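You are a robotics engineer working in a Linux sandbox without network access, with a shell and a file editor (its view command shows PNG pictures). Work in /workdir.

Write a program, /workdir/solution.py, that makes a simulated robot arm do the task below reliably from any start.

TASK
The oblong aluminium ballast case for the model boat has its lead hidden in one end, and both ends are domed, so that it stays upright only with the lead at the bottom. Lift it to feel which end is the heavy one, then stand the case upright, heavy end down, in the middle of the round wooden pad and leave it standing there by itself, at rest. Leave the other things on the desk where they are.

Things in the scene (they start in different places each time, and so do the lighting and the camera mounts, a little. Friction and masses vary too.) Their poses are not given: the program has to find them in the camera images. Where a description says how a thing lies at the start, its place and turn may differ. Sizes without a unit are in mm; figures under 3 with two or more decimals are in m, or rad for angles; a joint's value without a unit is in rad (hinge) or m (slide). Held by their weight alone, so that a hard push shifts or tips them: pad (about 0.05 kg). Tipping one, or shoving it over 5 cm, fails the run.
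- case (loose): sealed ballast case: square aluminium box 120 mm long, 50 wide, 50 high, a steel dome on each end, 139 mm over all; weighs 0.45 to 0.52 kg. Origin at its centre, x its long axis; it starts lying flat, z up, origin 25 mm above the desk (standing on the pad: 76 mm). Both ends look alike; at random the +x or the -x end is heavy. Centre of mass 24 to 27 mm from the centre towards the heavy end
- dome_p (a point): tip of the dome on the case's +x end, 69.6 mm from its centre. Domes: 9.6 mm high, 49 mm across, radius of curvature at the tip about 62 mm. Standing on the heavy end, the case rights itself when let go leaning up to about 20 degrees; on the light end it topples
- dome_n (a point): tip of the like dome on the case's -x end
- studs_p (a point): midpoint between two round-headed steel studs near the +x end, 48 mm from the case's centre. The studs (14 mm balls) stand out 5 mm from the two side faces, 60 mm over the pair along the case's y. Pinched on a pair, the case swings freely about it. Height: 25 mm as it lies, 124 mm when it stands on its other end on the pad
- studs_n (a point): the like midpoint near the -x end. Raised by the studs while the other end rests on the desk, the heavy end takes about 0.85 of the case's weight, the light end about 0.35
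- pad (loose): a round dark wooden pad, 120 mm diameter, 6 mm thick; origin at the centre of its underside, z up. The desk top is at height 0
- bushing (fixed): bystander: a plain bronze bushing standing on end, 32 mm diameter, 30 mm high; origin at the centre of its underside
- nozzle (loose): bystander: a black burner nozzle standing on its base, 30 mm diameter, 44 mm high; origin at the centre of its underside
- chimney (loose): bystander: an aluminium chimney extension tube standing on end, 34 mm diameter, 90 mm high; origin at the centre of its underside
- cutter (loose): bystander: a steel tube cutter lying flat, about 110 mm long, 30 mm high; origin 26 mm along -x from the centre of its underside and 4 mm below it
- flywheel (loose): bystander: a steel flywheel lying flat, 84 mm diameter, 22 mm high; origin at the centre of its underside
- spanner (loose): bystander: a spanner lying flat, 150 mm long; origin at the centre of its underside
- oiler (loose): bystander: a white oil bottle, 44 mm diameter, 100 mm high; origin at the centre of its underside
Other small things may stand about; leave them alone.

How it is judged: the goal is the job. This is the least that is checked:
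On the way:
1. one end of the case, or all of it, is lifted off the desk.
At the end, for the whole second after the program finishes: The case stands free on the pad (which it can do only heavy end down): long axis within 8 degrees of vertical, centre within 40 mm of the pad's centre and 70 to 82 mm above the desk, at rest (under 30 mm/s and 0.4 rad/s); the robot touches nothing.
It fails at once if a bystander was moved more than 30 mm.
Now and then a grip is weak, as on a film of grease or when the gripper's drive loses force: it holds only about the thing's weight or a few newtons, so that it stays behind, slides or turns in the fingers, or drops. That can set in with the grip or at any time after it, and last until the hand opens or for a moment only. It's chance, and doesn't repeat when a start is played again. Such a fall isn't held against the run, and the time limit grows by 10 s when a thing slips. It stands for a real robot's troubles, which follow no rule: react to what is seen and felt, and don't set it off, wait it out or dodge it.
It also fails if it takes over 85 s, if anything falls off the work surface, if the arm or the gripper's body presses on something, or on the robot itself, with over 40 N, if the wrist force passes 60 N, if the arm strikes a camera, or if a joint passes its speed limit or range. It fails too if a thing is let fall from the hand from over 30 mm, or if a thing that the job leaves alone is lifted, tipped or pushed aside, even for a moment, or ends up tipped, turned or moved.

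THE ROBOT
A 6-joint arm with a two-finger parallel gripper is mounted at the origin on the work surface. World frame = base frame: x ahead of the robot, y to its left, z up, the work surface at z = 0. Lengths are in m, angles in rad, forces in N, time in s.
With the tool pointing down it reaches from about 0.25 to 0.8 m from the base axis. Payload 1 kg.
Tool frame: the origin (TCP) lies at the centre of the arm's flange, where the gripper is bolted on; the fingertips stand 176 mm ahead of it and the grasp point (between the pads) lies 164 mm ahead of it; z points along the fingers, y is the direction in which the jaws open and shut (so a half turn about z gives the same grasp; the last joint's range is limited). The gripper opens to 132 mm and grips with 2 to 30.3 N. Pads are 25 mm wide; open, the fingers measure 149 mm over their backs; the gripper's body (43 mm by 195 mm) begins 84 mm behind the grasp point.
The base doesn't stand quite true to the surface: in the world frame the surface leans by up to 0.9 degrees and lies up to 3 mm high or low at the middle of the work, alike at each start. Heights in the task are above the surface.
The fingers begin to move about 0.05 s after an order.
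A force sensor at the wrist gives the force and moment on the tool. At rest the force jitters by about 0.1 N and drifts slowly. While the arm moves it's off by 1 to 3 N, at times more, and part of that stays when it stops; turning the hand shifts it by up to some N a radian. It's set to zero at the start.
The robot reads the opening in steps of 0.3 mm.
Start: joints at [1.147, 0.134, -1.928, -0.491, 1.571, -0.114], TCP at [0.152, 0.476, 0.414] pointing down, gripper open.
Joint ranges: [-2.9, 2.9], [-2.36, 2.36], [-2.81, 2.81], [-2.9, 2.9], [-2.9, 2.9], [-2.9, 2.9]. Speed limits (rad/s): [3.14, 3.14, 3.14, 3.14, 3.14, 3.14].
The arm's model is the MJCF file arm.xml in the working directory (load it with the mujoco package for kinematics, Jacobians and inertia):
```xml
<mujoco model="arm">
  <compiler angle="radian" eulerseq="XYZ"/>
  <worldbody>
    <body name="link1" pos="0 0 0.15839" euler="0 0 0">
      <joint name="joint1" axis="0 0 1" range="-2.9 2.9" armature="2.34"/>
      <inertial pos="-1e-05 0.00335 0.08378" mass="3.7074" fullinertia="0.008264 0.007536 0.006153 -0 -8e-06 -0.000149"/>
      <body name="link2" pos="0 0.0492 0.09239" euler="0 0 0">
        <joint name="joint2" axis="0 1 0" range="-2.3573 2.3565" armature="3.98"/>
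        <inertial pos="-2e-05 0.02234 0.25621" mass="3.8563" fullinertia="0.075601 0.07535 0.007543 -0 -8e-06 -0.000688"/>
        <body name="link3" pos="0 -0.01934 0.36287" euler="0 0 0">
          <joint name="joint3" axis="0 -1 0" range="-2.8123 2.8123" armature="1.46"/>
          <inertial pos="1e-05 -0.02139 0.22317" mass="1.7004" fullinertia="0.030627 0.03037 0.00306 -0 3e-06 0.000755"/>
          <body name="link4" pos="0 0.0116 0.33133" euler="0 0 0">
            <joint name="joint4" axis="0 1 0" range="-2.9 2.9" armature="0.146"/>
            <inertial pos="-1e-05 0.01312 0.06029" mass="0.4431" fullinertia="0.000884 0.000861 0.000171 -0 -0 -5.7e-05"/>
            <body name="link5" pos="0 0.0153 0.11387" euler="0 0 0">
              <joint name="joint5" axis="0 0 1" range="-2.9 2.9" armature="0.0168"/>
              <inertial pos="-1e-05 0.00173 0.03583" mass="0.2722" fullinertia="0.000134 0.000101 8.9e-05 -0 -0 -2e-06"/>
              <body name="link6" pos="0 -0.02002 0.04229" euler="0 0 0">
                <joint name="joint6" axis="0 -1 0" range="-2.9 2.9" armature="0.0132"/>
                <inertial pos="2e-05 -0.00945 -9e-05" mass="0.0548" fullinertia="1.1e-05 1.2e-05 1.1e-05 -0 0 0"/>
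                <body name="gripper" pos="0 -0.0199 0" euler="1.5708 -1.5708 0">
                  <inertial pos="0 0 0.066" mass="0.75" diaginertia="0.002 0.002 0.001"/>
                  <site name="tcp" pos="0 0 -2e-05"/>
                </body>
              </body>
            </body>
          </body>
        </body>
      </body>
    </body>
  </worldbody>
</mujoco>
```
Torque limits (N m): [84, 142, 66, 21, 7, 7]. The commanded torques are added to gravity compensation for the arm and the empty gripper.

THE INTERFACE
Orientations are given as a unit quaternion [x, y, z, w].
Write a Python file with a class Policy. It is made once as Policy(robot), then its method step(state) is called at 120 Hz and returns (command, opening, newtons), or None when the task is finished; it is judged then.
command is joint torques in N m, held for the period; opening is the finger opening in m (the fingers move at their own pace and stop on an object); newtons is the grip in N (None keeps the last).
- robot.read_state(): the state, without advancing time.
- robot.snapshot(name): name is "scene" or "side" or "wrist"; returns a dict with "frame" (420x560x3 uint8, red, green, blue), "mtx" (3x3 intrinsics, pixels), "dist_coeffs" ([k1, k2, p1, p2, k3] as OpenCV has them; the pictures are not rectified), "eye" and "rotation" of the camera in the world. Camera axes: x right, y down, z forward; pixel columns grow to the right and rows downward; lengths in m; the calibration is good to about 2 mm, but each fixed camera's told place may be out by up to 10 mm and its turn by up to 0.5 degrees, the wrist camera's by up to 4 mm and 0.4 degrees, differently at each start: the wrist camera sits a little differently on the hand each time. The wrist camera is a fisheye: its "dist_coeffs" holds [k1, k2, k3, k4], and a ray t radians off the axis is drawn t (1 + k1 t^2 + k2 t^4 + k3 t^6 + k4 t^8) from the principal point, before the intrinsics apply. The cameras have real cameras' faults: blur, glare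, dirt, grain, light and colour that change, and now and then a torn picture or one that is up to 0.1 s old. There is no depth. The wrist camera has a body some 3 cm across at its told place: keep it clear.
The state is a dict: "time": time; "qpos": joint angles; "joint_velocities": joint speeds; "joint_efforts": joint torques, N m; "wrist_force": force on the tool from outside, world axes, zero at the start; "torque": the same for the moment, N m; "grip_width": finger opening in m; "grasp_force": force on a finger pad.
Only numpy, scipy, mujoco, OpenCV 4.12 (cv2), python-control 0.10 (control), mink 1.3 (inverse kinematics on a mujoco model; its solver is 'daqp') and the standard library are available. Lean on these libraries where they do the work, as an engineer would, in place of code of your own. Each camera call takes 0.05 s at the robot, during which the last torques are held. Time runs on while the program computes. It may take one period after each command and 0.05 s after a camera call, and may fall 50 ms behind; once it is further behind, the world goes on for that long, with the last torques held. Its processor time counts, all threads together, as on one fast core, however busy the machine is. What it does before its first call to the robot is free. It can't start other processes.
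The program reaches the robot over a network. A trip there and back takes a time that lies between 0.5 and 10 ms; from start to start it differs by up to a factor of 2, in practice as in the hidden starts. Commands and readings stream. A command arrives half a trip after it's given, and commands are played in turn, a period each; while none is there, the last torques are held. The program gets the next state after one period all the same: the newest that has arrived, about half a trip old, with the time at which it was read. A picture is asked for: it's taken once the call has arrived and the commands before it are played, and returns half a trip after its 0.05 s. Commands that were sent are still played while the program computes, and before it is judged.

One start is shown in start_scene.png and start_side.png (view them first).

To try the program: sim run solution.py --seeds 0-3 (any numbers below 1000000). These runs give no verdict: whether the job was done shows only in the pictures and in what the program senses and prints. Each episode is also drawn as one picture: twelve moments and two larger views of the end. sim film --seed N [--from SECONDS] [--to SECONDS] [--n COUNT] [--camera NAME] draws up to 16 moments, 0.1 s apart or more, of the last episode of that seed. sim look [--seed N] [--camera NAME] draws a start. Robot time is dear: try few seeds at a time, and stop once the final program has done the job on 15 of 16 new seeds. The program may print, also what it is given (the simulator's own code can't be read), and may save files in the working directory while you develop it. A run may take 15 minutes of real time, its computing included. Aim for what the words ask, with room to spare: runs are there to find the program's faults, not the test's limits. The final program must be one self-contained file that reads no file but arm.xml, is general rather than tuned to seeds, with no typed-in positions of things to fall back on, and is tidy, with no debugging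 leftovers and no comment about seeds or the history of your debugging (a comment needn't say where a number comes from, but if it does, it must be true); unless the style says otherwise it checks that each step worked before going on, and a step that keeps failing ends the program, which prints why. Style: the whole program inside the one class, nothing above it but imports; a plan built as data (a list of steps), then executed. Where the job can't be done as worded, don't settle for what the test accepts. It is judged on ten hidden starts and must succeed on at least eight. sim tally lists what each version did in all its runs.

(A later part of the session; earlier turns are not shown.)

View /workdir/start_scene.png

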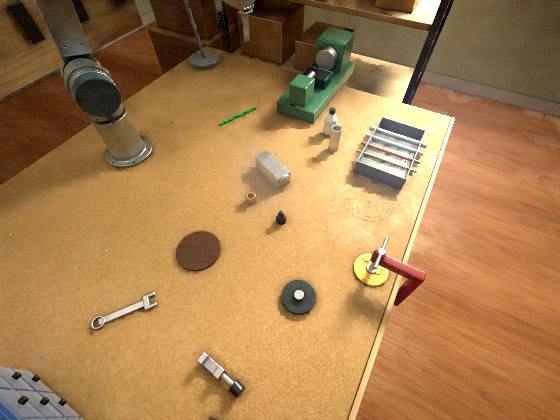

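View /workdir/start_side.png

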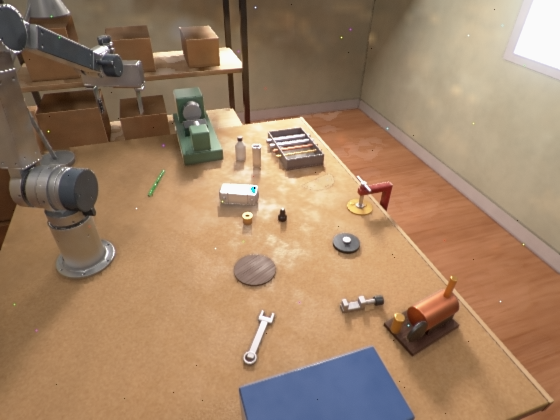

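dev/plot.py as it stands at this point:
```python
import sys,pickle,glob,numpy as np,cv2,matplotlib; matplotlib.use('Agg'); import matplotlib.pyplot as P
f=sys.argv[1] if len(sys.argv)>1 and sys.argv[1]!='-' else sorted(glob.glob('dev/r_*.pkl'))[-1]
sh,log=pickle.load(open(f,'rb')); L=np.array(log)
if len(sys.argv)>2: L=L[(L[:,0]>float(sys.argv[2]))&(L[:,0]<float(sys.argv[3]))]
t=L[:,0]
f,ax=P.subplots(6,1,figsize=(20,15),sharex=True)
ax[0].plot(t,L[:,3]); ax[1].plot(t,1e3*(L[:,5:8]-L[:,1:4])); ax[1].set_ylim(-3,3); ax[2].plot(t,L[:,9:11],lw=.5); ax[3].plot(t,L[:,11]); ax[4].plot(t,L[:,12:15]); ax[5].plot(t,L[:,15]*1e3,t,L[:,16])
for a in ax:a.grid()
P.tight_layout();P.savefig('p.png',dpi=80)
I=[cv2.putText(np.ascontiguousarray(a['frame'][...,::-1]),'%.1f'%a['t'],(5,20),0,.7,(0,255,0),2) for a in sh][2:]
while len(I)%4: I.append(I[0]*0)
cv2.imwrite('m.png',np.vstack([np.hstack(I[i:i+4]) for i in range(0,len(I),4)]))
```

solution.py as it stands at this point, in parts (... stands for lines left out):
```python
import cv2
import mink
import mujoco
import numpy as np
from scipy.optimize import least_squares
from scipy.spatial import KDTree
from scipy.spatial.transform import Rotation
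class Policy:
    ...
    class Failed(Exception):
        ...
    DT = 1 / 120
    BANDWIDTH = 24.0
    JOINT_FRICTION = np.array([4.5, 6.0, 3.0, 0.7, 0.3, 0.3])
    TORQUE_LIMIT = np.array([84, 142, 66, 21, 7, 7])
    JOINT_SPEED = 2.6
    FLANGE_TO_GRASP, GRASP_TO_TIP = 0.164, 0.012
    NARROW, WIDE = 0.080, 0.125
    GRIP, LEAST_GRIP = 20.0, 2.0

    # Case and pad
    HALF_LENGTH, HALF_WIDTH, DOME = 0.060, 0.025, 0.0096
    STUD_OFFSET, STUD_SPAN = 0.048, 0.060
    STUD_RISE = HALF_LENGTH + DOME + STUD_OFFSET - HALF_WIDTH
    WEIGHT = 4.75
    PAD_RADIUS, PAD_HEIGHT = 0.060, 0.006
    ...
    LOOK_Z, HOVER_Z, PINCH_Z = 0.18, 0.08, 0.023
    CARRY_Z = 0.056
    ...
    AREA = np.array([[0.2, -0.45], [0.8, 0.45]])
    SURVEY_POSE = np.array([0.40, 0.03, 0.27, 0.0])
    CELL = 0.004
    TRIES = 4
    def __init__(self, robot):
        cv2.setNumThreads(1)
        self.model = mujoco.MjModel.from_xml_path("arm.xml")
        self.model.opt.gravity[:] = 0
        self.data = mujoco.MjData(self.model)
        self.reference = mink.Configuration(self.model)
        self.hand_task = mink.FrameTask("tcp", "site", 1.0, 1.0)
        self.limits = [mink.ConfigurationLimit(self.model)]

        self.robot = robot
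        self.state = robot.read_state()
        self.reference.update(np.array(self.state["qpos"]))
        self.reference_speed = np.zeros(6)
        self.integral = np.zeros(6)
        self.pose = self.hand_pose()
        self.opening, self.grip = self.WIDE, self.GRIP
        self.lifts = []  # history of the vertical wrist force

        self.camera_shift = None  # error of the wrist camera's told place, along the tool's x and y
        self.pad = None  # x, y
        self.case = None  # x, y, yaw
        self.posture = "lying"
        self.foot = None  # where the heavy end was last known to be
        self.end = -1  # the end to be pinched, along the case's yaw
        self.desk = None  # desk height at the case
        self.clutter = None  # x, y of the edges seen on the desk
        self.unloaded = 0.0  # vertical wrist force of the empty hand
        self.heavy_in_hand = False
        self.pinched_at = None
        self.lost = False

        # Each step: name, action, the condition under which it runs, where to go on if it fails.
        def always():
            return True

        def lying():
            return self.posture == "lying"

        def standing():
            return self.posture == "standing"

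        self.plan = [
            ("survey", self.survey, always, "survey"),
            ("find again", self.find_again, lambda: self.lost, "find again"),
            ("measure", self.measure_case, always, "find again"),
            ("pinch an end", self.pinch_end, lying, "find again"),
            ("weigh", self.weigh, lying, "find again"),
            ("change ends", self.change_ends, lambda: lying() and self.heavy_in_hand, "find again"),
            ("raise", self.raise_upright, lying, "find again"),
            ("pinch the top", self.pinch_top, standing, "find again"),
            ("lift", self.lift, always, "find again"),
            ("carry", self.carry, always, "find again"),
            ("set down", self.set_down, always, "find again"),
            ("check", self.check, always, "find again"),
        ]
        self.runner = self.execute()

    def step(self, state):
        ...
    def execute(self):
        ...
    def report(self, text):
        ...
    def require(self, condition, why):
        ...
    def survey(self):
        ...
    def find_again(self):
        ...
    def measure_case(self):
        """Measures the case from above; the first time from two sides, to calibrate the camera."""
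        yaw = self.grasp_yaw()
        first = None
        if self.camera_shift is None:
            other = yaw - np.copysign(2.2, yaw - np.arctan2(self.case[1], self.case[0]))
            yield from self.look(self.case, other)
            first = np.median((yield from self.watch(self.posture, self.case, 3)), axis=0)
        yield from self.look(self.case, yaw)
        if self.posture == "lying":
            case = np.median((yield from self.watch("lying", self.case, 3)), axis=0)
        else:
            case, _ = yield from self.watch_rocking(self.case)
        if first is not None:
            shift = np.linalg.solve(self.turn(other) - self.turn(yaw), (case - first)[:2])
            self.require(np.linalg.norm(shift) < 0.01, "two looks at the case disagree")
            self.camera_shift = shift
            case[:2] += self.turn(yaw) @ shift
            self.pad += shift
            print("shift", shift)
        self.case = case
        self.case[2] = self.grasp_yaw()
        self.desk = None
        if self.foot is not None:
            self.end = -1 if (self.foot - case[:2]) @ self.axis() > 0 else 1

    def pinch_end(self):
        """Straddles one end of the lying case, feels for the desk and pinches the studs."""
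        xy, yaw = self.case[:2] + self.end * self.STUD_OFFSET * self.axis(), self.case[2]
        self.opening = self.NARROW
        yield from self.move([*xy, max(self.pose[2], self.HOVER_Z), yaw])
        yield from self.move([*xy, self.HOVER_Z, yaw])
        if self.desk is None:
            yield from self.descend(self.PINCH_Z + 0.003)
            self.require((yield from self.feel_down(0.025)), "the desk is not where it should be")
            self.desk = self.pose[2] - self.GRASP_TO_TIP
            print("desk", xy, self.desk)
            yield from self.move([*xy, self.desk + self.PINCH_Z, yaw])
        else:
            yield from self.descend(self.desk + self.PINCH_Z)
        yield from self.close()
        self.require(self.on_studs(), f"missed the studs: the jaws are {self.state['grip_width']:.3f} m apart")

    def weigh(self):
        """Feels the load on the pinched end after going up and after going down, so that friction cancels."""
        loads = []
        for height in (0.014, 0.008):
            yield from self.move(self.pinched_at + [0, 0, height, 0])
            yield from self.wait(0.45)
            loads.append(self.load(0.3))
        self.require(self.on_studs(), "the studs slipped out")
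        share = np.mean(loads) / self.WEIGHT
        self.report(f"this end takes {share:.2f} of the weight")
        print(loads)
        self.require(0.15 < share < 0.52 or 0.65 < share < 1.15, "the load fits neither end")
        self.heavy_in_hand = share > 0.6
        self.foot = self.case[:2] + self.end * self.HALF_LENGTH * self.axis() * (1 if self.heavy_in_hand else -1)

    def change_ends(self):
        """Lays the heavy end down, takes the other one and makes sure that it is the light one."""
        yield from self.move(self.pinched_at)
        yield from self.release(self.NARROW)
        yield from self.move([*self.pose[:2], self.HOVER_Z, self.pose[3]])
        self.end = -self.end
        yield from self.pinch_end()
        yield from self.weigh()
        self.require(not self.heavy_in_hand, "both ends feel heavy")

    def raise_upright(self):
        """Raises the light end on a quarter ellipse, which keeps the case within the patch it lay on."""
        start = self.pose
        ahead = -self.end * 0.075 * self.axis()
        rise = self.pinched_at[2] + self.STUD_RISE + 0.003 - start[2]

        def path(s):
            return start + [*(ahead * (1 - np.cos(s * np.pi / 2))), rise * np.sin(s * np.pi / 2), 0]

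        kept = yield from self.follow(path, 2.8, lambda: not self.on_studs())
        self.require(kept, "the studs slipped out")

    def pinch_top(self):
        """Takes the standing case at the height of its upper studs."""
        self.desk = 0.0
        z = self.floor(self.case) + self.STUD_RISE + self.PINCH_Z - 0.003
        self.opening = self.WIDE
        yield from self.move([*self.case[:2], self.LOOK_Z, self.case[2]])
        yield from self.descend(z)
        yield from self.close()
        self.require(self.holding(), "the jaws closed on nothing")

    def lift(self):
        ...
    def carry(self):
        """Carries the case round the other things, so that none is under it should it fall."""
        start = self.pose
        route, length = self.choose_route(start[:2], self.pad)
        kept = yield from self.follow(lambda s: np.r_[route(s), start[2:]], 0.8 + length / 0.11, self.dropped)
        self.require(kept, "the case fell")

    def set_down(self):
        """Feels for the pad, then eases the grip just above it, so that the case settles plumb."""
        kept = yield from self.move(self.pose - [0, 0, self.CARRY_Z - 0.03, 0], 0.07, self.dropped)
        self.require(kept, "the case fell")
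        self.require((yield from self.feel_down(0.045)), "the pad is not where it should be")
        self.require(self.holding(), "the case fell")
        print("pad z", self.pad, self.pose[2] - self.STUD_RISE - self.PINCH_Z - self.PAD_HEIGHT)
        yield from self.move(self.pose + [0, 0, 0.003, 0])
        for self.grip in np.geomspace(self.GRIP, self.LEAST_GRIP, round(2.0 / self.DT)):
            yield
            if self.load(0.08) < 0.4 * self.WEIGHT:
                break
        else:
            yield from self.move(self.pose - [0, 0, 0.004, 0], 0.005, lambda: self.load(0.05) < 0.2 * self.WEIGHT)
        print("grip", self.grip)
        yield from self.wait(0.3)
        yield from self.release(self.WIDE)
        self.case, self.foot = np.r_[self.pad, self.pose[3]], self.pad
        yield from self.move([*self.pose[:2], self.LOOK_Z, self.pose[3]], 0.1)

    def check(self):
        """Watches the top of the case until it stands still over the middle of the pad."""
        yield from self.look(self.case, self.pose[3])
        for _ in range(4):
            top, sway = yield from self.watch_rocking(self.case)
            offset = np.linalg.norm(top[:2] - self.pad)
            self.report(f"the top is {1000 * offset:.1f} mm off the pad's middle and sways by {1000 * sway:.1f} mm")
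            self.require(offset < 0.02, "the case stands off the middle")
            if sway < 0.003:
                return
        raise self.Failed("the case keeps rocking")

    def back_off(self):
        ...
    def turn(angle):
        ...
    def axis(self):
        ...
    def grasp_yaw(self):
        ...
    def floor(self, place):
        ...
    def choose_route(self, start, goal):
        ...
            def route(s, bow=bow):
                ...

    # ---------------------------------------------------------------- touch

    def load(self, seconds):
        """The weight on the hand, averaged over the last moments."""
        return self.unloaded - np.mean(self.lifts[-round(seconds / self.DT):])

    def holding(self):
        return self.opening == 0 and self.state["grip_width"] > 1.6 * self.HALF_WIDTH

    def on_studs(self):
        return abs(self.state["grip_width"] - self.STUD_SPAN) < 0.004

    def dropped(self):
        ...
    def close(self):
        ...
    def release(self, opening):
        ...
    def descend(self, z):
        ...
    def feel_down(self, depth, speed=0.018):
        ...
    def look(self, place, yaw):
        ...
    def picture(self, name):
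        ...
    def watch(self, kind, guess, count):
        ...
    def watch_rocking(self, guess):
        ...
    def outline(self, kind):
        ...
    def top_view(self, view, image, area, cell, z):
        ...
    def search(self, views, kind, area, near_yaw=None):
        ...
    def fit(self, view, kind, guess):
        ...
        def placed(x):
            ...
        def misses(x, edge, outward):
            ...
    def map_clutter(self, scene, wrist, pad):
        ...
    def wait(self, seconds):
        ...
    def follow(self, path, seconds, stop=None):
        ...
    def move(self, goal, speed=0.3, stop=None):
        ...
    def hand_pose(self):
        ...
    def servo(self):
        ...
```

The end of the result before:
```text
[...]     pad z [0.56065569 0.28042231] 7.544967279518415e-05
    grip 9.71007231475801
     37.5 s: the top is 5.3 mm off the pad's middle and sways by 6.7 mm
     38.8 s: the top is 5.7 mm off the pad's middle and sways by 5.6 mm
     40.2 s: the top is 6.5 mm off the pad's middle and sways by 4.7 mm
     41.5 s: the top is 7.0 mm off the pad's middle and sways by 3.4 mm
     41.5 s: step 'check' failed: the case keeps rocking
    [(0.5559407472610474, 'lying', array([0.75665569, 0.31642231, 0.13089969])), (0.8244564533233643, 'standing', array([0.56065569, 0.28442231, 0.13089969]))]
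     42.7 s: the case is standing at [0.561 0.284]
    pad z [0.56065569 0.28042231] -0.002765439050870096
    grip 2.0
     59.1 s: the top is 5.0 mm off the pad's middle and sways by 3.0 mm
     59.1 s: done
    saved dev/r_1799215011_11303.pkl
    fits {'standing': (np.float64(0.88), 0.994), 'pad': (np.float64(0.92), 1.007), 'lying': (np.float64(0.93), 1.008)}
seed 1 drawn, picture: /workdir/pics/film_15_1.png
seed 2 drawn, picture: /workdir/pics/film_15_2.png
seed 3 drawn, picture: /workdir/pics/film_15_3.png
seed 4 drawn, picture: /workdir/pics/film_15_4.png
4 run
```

```bash
cd /workdir && cat > dev/plot2.py <<'EOF'
import sys,pickle,numpy as np,matplotlib; matplotlib.use('Agg'); import matplotlib.pyplot as P
F=sys.argv[1:]
f,ax=P.subplots(5,len(F),figsize=(6*len(F),13),squeeze=False)
for k,n in enumerate(F):
    L=np.array(pickle.load(open(n,'rb'))[1]); g=L[:,16]
    i=np.where((g[1:]<19.5)&(g[:-1]>=19.5)&(L[1:,3]>.1))[0][0]; L=L[i-400:i+450]; t=L[:,0]
    y=L[0,4]; R=np.array([[np.cos(y),-np.sin(y)],[np.sin(y),np.cos(y)]])
    ax[0,k].plot(t,1e3*L[:,3],t,1e3*L[:,7]); ax[1,k].plot(t,L[:,11]); ax[2,k].plot(t,(L[:,12:14]-L[-1,12:14])@R); ax[2,k].set_ylim(-.15,.15); ax[3,k].plot(t,L[:,16]); ax[4,k].plot(t,L[:,15]*1e3); ax[4,k].set_ylim(55,62)
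for a in ax.flat:a.grid()
P.tight_layout();P.savefig('p.png',dpi=80)
EOF
python dev/plot2.py dev/r_*_11302.pkl dev/r_*_11305.pkl dev/r_*_11306.pkl dev/r_*_11303.pkl; python dev/plot.py dev/r_*_11303.pkl >/dev/null; python dev/plot2.py dev/r_*_11302.pkl dev/r_*_11305.pkl dev/r_*_11306.pkl dev/r_*_11303.pkl
```

View /workdir/p.png

View /workdir/pics/film_15_4.png

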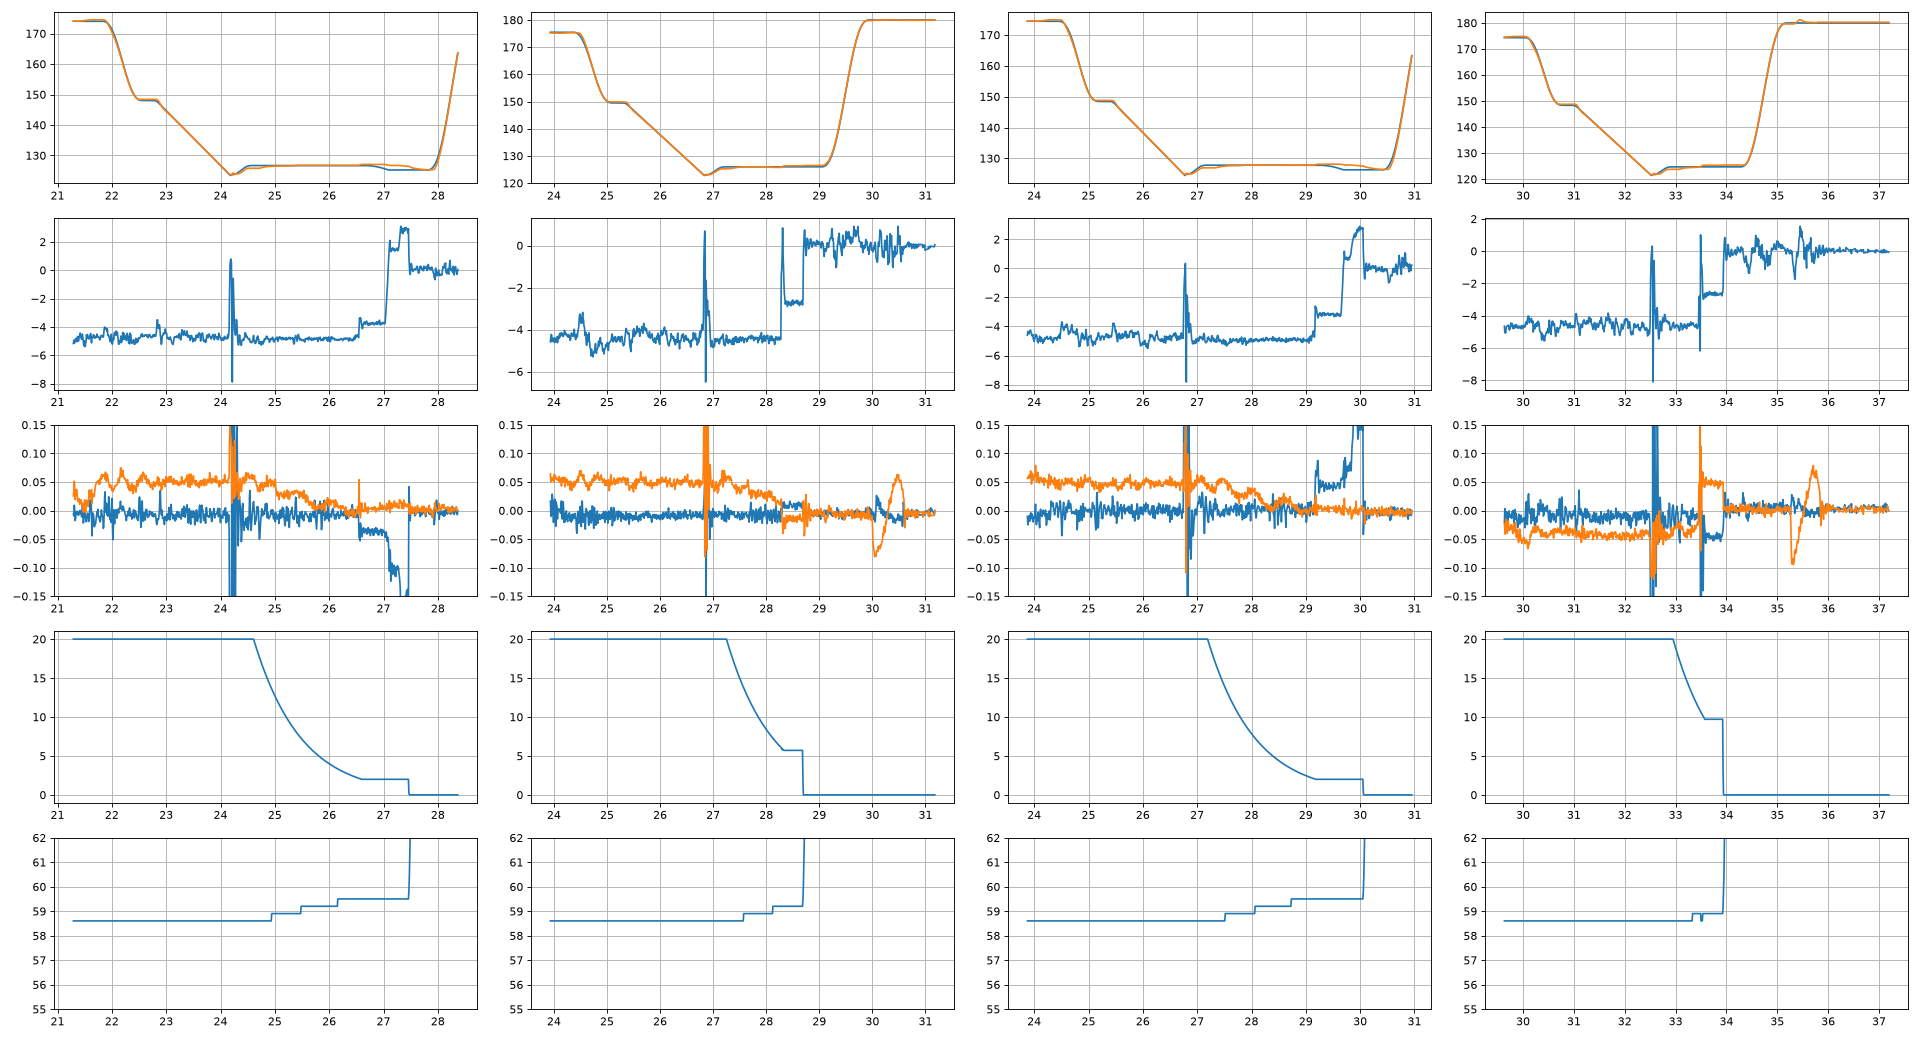

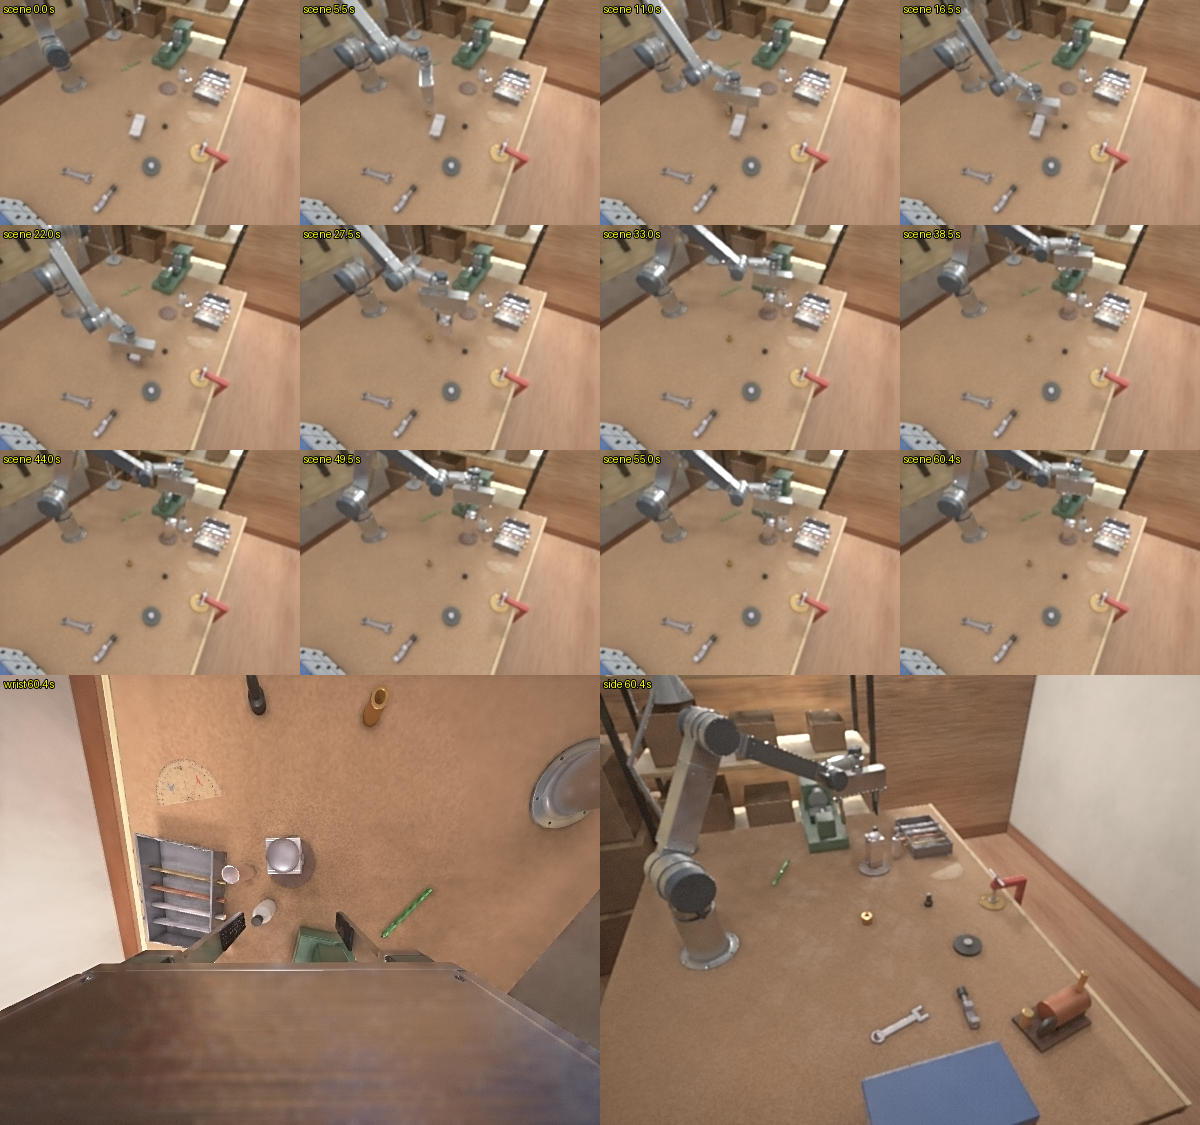

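```bash
cd /workdir && python - <<'EOF'
s=open('solution.py').read()
def rep(a,b):
    global s
    assert s.count(a)==1,(a,s.count(a)); s=s.replace(a,b)
rep("GRIP, LEAST_GRIP = 20.0, 2.0","GRIP, LIGHT_GRIP = 20.0, 4.0")
rep("""        yield from self.move(self.pose + [0, 0, 0.003, 0])
        for self.grip in np.geomspace(self.GRIP, self.LEAST_GRIP, round(2.0 / self.DT)):
            yield
            if self.load(0.08) < 0.4 * self.WEIGHT:
                break
        else:
            yield from self.move(self.pose - [0, 0, 0.004, 0], 0.005, lambda: self.load(0.05) < 0.2 * self.WEIGHT)
        print("grip", self.grip)
        yield from self.wait(0.3)
""","""        yield from self.move(self.pose + [0, 0, 0.002, 0])
        for grip in np.geomspace(self.GRIP, self.LIGHT_GRIP, round(1.6 / self.DT)):
            self.grip = grip
            yield
        yield from self.wait(0.3)
        print("eased", self.load(0.2))
        if self.load(0.2) > 0.7 * self.WEIGHT:
            self.require((yield from self.feel_down(0.008, 0.004)), "the pad is not where it should be")
""")
rep("for _ in range(4):\n            top","for _ in range(10):\n            top")
rep("""        self.desk = None  # desk height at the case
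""","""        self.desk, self.desk_felt_at = 0.0, None  # height of the desk, and where that was felt
""")
rep("""        self.desk = None
        if self.foot""","""        self.shares = {}
        if self.foot""")
rep("        if self.desk is None:\n","        if self.desk_felt_at is None or np.linalg.norm(xy - self.desk_felt_at) > 0.12:\n")
rep("self.desk = self.pose[2] - self.GRASP_TO_TIP\n","self.desk, self.desk_felt_at = self.pose[2] - self.GRASP_TO_TIP, xy\n")
rep("""        self.desk = 0.0
        z = self.floor(self.case) + self.STUD_RISE + self.PINCH_Z - 0.003
""","""        z = self.desk + self.floor(self.case) + self.STUD_RISE + self.PINCH_Z
""")
rep("        self.heavy_in_hand = False\n","        self.shares = {}  # the share of the weight felt at each end\n")
rep("""        self.require(0.15 < share < 0.52 or 0.65 < share < 1.15, "the load fits neither end")
        self.heavy_in_hand = share > 0.6
        self.foot = self.case[:2] + self.end * self.HALF_LENGTH * self.axis() * (1 if self.heavy_in_hand else -1)
""","""        self.require(0.12 < share < 1.2, "the load fits neither end")
        self.shares[self.end] = share
        heavy_end = -self.end if self.light_in_hand() else self.end
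        self.foot = self.case[:2] + heavy_end * self.HALF_LENGTH * self.axis()
""")
rep("""takes the other one and makes sure that it is the light one.\"\"\"""","""then pinches and weighs the other one.\"\"\"""")
rep("Lays the heavy end down","Lays this end down")
rep("""        self.require(not self.heavy_in_hand, "both ends feel heavy")
""","")
rep("""        start = self.pose
        ahead""","""        self.require(self.light_in_hand(), "neither end feels light")
        start = self.pose
        ahead""")
rep("""            ("change ends", self.change_ends, lambda: lying() and self.heavy_in_hand, "find again"),
""","""            ("change ends", self.change_ends, wrong_end, "find again"),
            ("change back", self.change_ends, wrong_end, "find again"),
""")
rep("""        self.plan = [""","""        def wrong_end():
            return lying() and not self.light_in_hand()

        self.plan = [""")
rep("""    def holding(self):""","""    def light_in_hand(self):
        \"\"\"Whether the pinched end is clearly the lighter of the two or, if only it was weighed, clearly light.\"\"\"
        if -self.end in self.shares:
            return self.shares[self.end] < self.shares[-self.end] - 0.15
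        return self.shares[self.end] < 0.52

    def holding(self):""")
open('solution.py','w').write(s)
EOF
cat > dev/inj.py <<'EOF'

_B2 = Policy
class Policy(_B2):
    _t = None
    _done = False
    def STEP(self):
        if self._t is None: self._t = self.state["time"] + DELAY
        yield from super().STEP()
    def inject(self, out):
        if self._t is not None and self._t < self.state["time"] < self._t + DUR:
            if not self._done: self._done = True; print("INJECT at", self.state["time"], self.pose.round(3))
            return out[0], 0.066, out[2]
        return out
EOF
cat > dev/mk.sh <<'EOF'
(cat solution.py dev/hook.py; sed "s/STEP/$1/g; s/DELAY/$2/; s/DUR/$3/" dev/inj.py) > dev/ti.py
EOF
sh dev/mk.sh carry 1.6 0.3; sim run dev/ti.py --seeds 5-8
```

```text
seed 5: ran (60.18 s)
  peaks (forces smoothed over 0.04 s; joint_speed as a share of its limit): {'wrist_N': 7.39, 'joint_speed': 0.71}
  printed:
    shift [-0.00157859  0.00043233]
    desk [0.40764481 0.19883895] 0.0019726890715846927
     16.5 s: this end takes 0.39 of the weight
    [np.float64(2.2603669966610735), np.float64(1.4769609267827977)]
    INJECT at 22.3167 [0.499 0.16  0.174 0.725]
     22.8 s: step 'carry' failed: the case fell
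    [(0.872427225112915, 'lying', array([0.55846506, 0.05855123, 2.2252948 ])), (0.5494265556335449, 'standing', array([0.53846506, 0.07855123, 0.65449847]))]
     25.1 s: the case is lying at [0.558 0.059]
    desk [0.58732155 0.02122422] 0.0023331183701015105
     32.4 s: step 'pinch an end' failed: missed the studs: the jaws are 0.056 m apart
    [(0.8539150953292847, 'lying', array([0.55919896, 0.06012305, 2.2252948 ])), (0.7219493389129639, 'standing', array([0.69119896, 0.24812305, 1.43989663]))]
     35.8 s: the case is lying at [0.559 0.06 ]
     40.5 s: step 'pinch an end' failed: missed the studs: the jaws are 0.056 m apart
    [(0.8586081266403198, 'lying', array([0.55307835, 0.05935566, 2.0943951 ])), (0.7226270437240601, 'standing', array([0.68907835, 0.24735566, 1.43989663]))]
     43.9 s: the case is lying at [0.553 0.059]
     48.6 s: step 'pinch an end' failed: missed the studs: the jaws are 0.056 m apart
    [(0.8672771453857422, 'lying', array([0.551329  , 0.05837905, 2.0943951 ])), (0.7193521857261658, 'standing', array([0.691329  , 0.24637905, 0.13089969]))]
     52.0 s: the case is lying at [0.551 0.058]
     56.8 s: step 'pinch an end' failed: missed the studs: the jaws are 0.056 m apart
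     58.9 s: giving up: step 'pinch an end' failed 4 times
    saved dev/r_1799215184_20797.pkl
    fits {'lying': (np.float64(0.91), 1.015), 'pad': (np.float64(0.84), 1.011)}
seed 6: ran (42.33 s)
  peaks (forces smoothed over 0.04 s; joint_speed as a share of its limit): {'wrist_N': 5.22, 'joint_speed': 0.7}
  printed:
    shift [ 0.00185017 -0.0007041 ]
    desk [ 0.44988661 -0.13808292] 0.003792580013705537
     15.8 s: this end takes 0.32 of the weight
    [np.float64(1.8788298585628842), np.float64(1.1813950153836452)]
    INJECT at 21.6833 [0.531 0.018 0.175 0.387]
     22.2 s: step 'carry' failed: the case fell
    [(0.42124783992767334, 'lying', array([0.56968887, 0.02761233, 2.61799388])), (0.6491960883140564, 'standing', array([0.54968887, 0.04761233, 0.52359878]))]
     24.4 s: the case is standing at [0.55  0.048]
    pad z [0.5463867  0.18706355] 0.0033009531300889055
    eased 0.7200922732307248
     41.0 s: the top is 4.9 mm off the pad's middle and sways by 1.6 mm
     41.0 s: done
    saved dev/r_1799215170_20798.pkl
    fits {'lying': (np.float64(0.95), 1.024), 'standing': (np.float64(0.88), 1.024), 'pad': (np.float64(0.69), 1.028)}
seed 7: ran (51.55 s)
  peaks (forces smoothed over 0.04 s; joint_speed as a share of its limit): {'wrist_N': 6.84, 'joint_speed': 0.69}
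  printed:
    shift [ 0.00229106 -0.0023689 ]
    desk [0.4626104  0.25743622] 0.0015895599623049032
     16.5 s: this end takes 0.87 of the weight
    [np.float64(4.351226784373912), np.float64(3.93082115844427)]
     22.3 s: this end takes 0.35 of the weight
    [np.float64(1.9663977472069325), np.float64(1.3990260493690152)]
    INJECT at 28.1833 [0.473 0.187 0.173 1.919]
     28.7 s: step 'carry' failed: the case fell
    [(0.41480767726898193, 'lying', array([0.47211199, 0.18059458, 1.96349541])), (0.8318185806274414, 'standing', array([0.48011199, 0.15259458, 0.39269908]))]
     30.9 s: the case is standing at [0.48  0.153]
    pad z [ 0.67821775 -0.1202274 ] 0.0023362291649097183
    eased 5.076591055688067
     50.2 s: the top is 5.1 mm off the pad's middle and sways by 2.6 mm
     50.2 s: done
    saved dev/r_1799215176_20800.pkl
    fits {'standing': (np.float64(0.88), 1.019), 'pad': (np.float64(0.86), 1.019), 'lying': (np.float64(0.96), 1.011)}
seed 8: stopped at 40.66 s: the force at the wrist passed 60 N (40.66 s)
  peaks (forces smoothed over 0.04 s; joint_speed as a share of its limit): {'wrist_N': 61.61, 'joint_speed': 0.84}
  printed:
    shift [ 0.0025043  -0.00193793]
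    desk [ 0.41702091 -0.22776101] 0.004409228138282522
     15.3 s: this end takes 0.86 of the weight
    [np.float64(4.264534003467472), np.float64(3.914501399508015)]
     21.1 s: this end takes 0.38 of the weight
    [np.float64(2.1557563865926075), np.float64(1.422984700070529)]
    INJECT at 26.925 [ 0.368 -0.131  0.176  0.935]
     27.4 s: step 'carry' failed: the case fell
    [(0.8503418564796448, 'lying', array([ 0.28063847, -0.04548004,  2.35619449])), (0.5500494837760925, 'standing', array([ 0.28863847, -0.04548004,  0.65449847]))]
     29.7 s: the case is lying at [ 0.281 -0.045]
     33.8 s: step 'pinch an end' failed: the fingers met something on the way down
    [(0.8432497978210449, 'lying', array([ 0.28744933, -0.04677919,  2.35619449])), (0.6824960708618164, 'standing', array([ 0.12344933, -0.00277919,  0.        ]))]
     36.6 s: the case is lying at [ 0.287 -0.047]
    desk [ 0.25477502 -0.01265056] 0.0041637081582410855
seed 5 drawn, picture: /workdir/pics/film_19_5.png
seed 6 drawn, picture: /workdir/pics/film_19_6.png
seed 7 drawn, picture: /workdir/pics/film_19_7.png
seed 8 drawn, picture: /workdir/pics/film_19_8.png
4 run
```

```bash
cd /workdir && sim film --seed 8 --from 26.8 --to 40.6 --n 16 --camera wrist; sim film --seed 5 --from 22.2 --to 34 --n 16 --camera wrist; python dev/plot.py dev/r_*_20797.pkl 20 45; cp m.png m0.png; cp p.png p0.png
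```

View /workdir/pics/film_19_8.png

View /workdir/pics/film_19_5.png

```text
picture: /workdir/pics/part_0_8.png
picture: /workdir/pics/part_1_5.png
```

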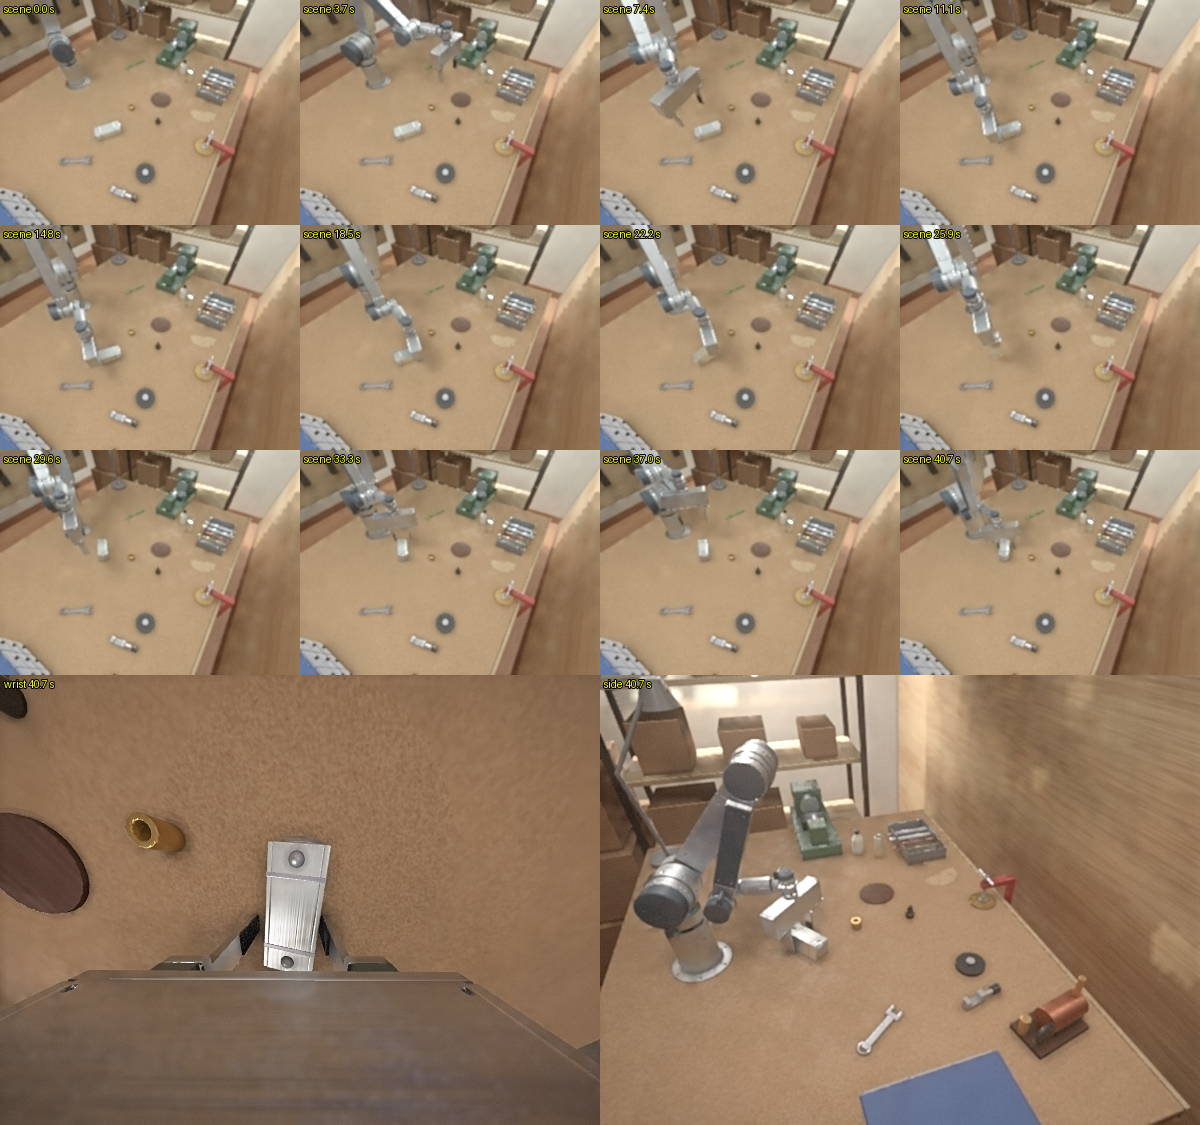

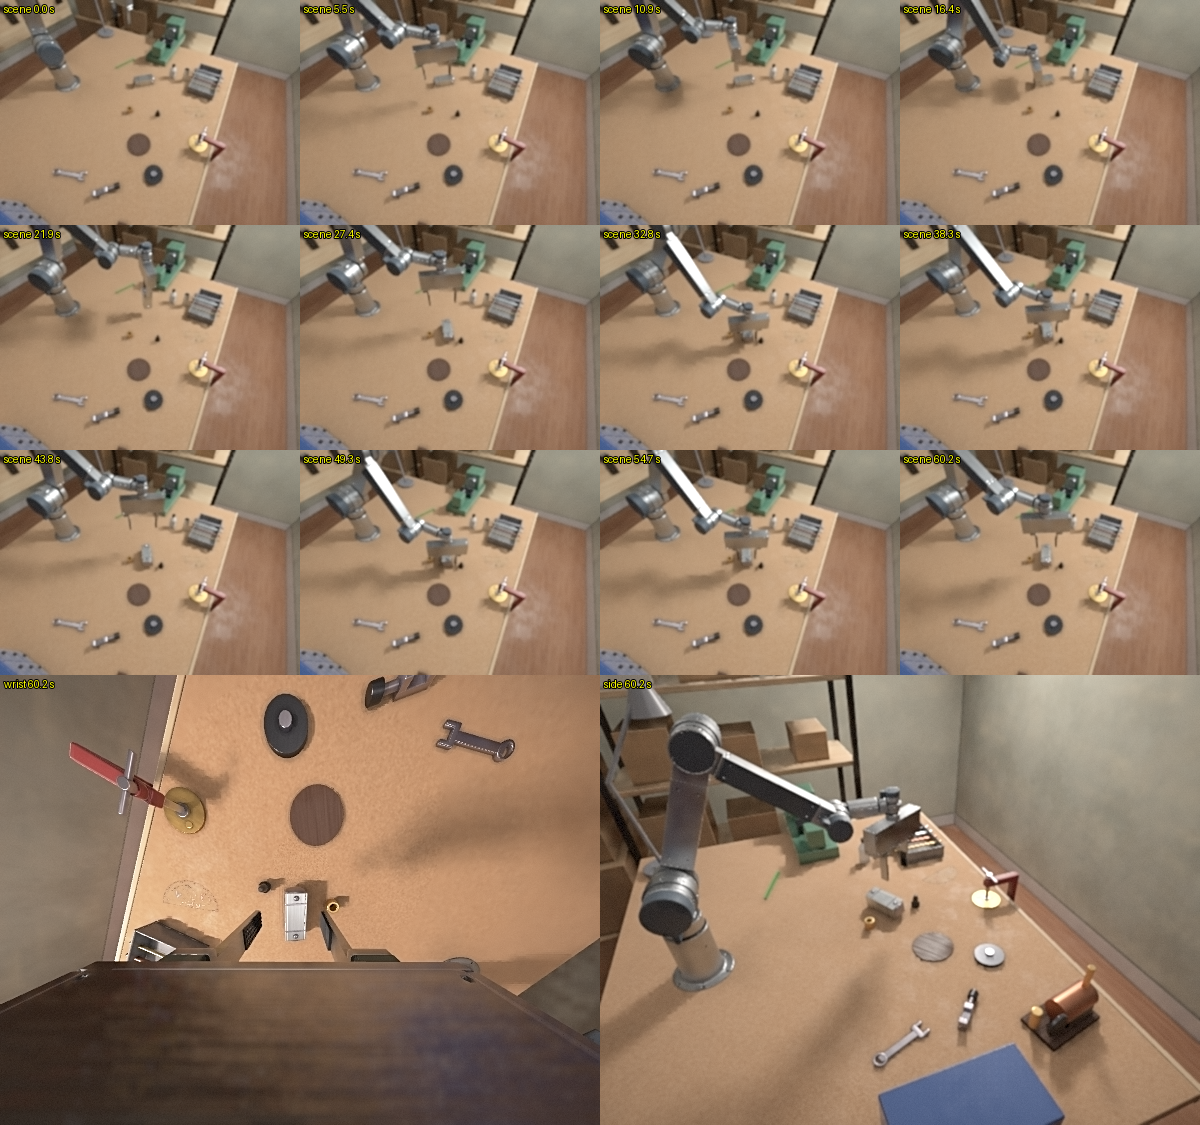

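View /workdir/pics/part_0_8.png

View /workdir/p0.png

```bash
cd /workdir && sim film --seed 8 --from 39.2 --to 40.66 --n 12 --camera side; sim film --seed 8 --from 39.2 --to 40.66 --n 12 --camera wrist
```

View /workdir/pics/part_3_8.png

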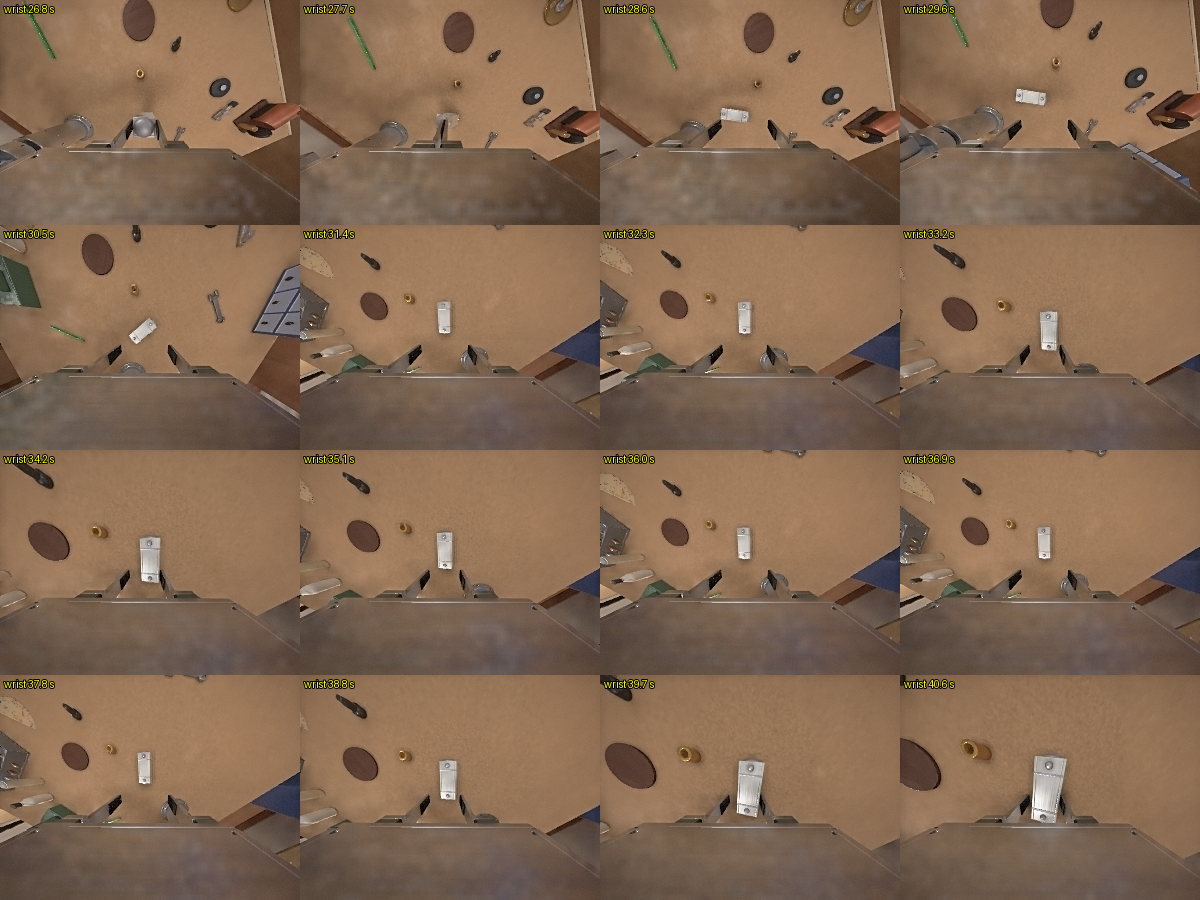

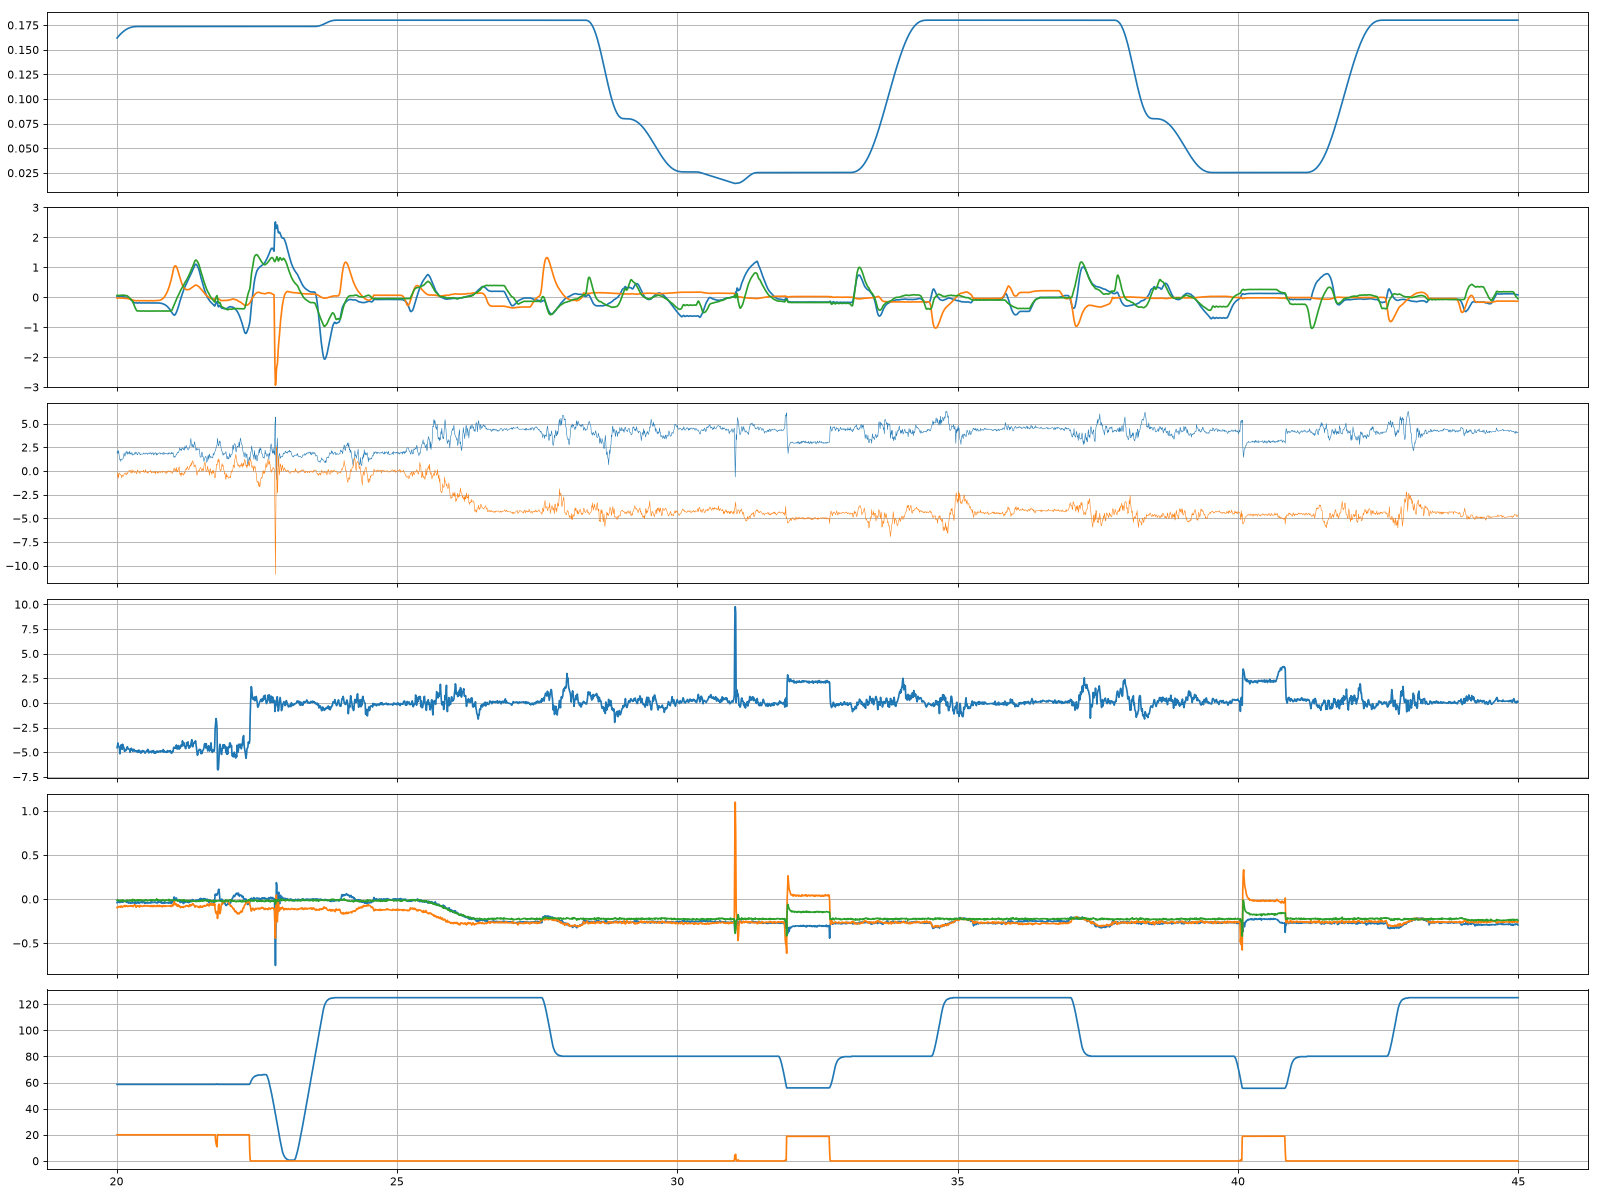

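```text
picture: /workdir/pics/part_2_8.png
picture: /workdir/pics/part_3_8.png
```

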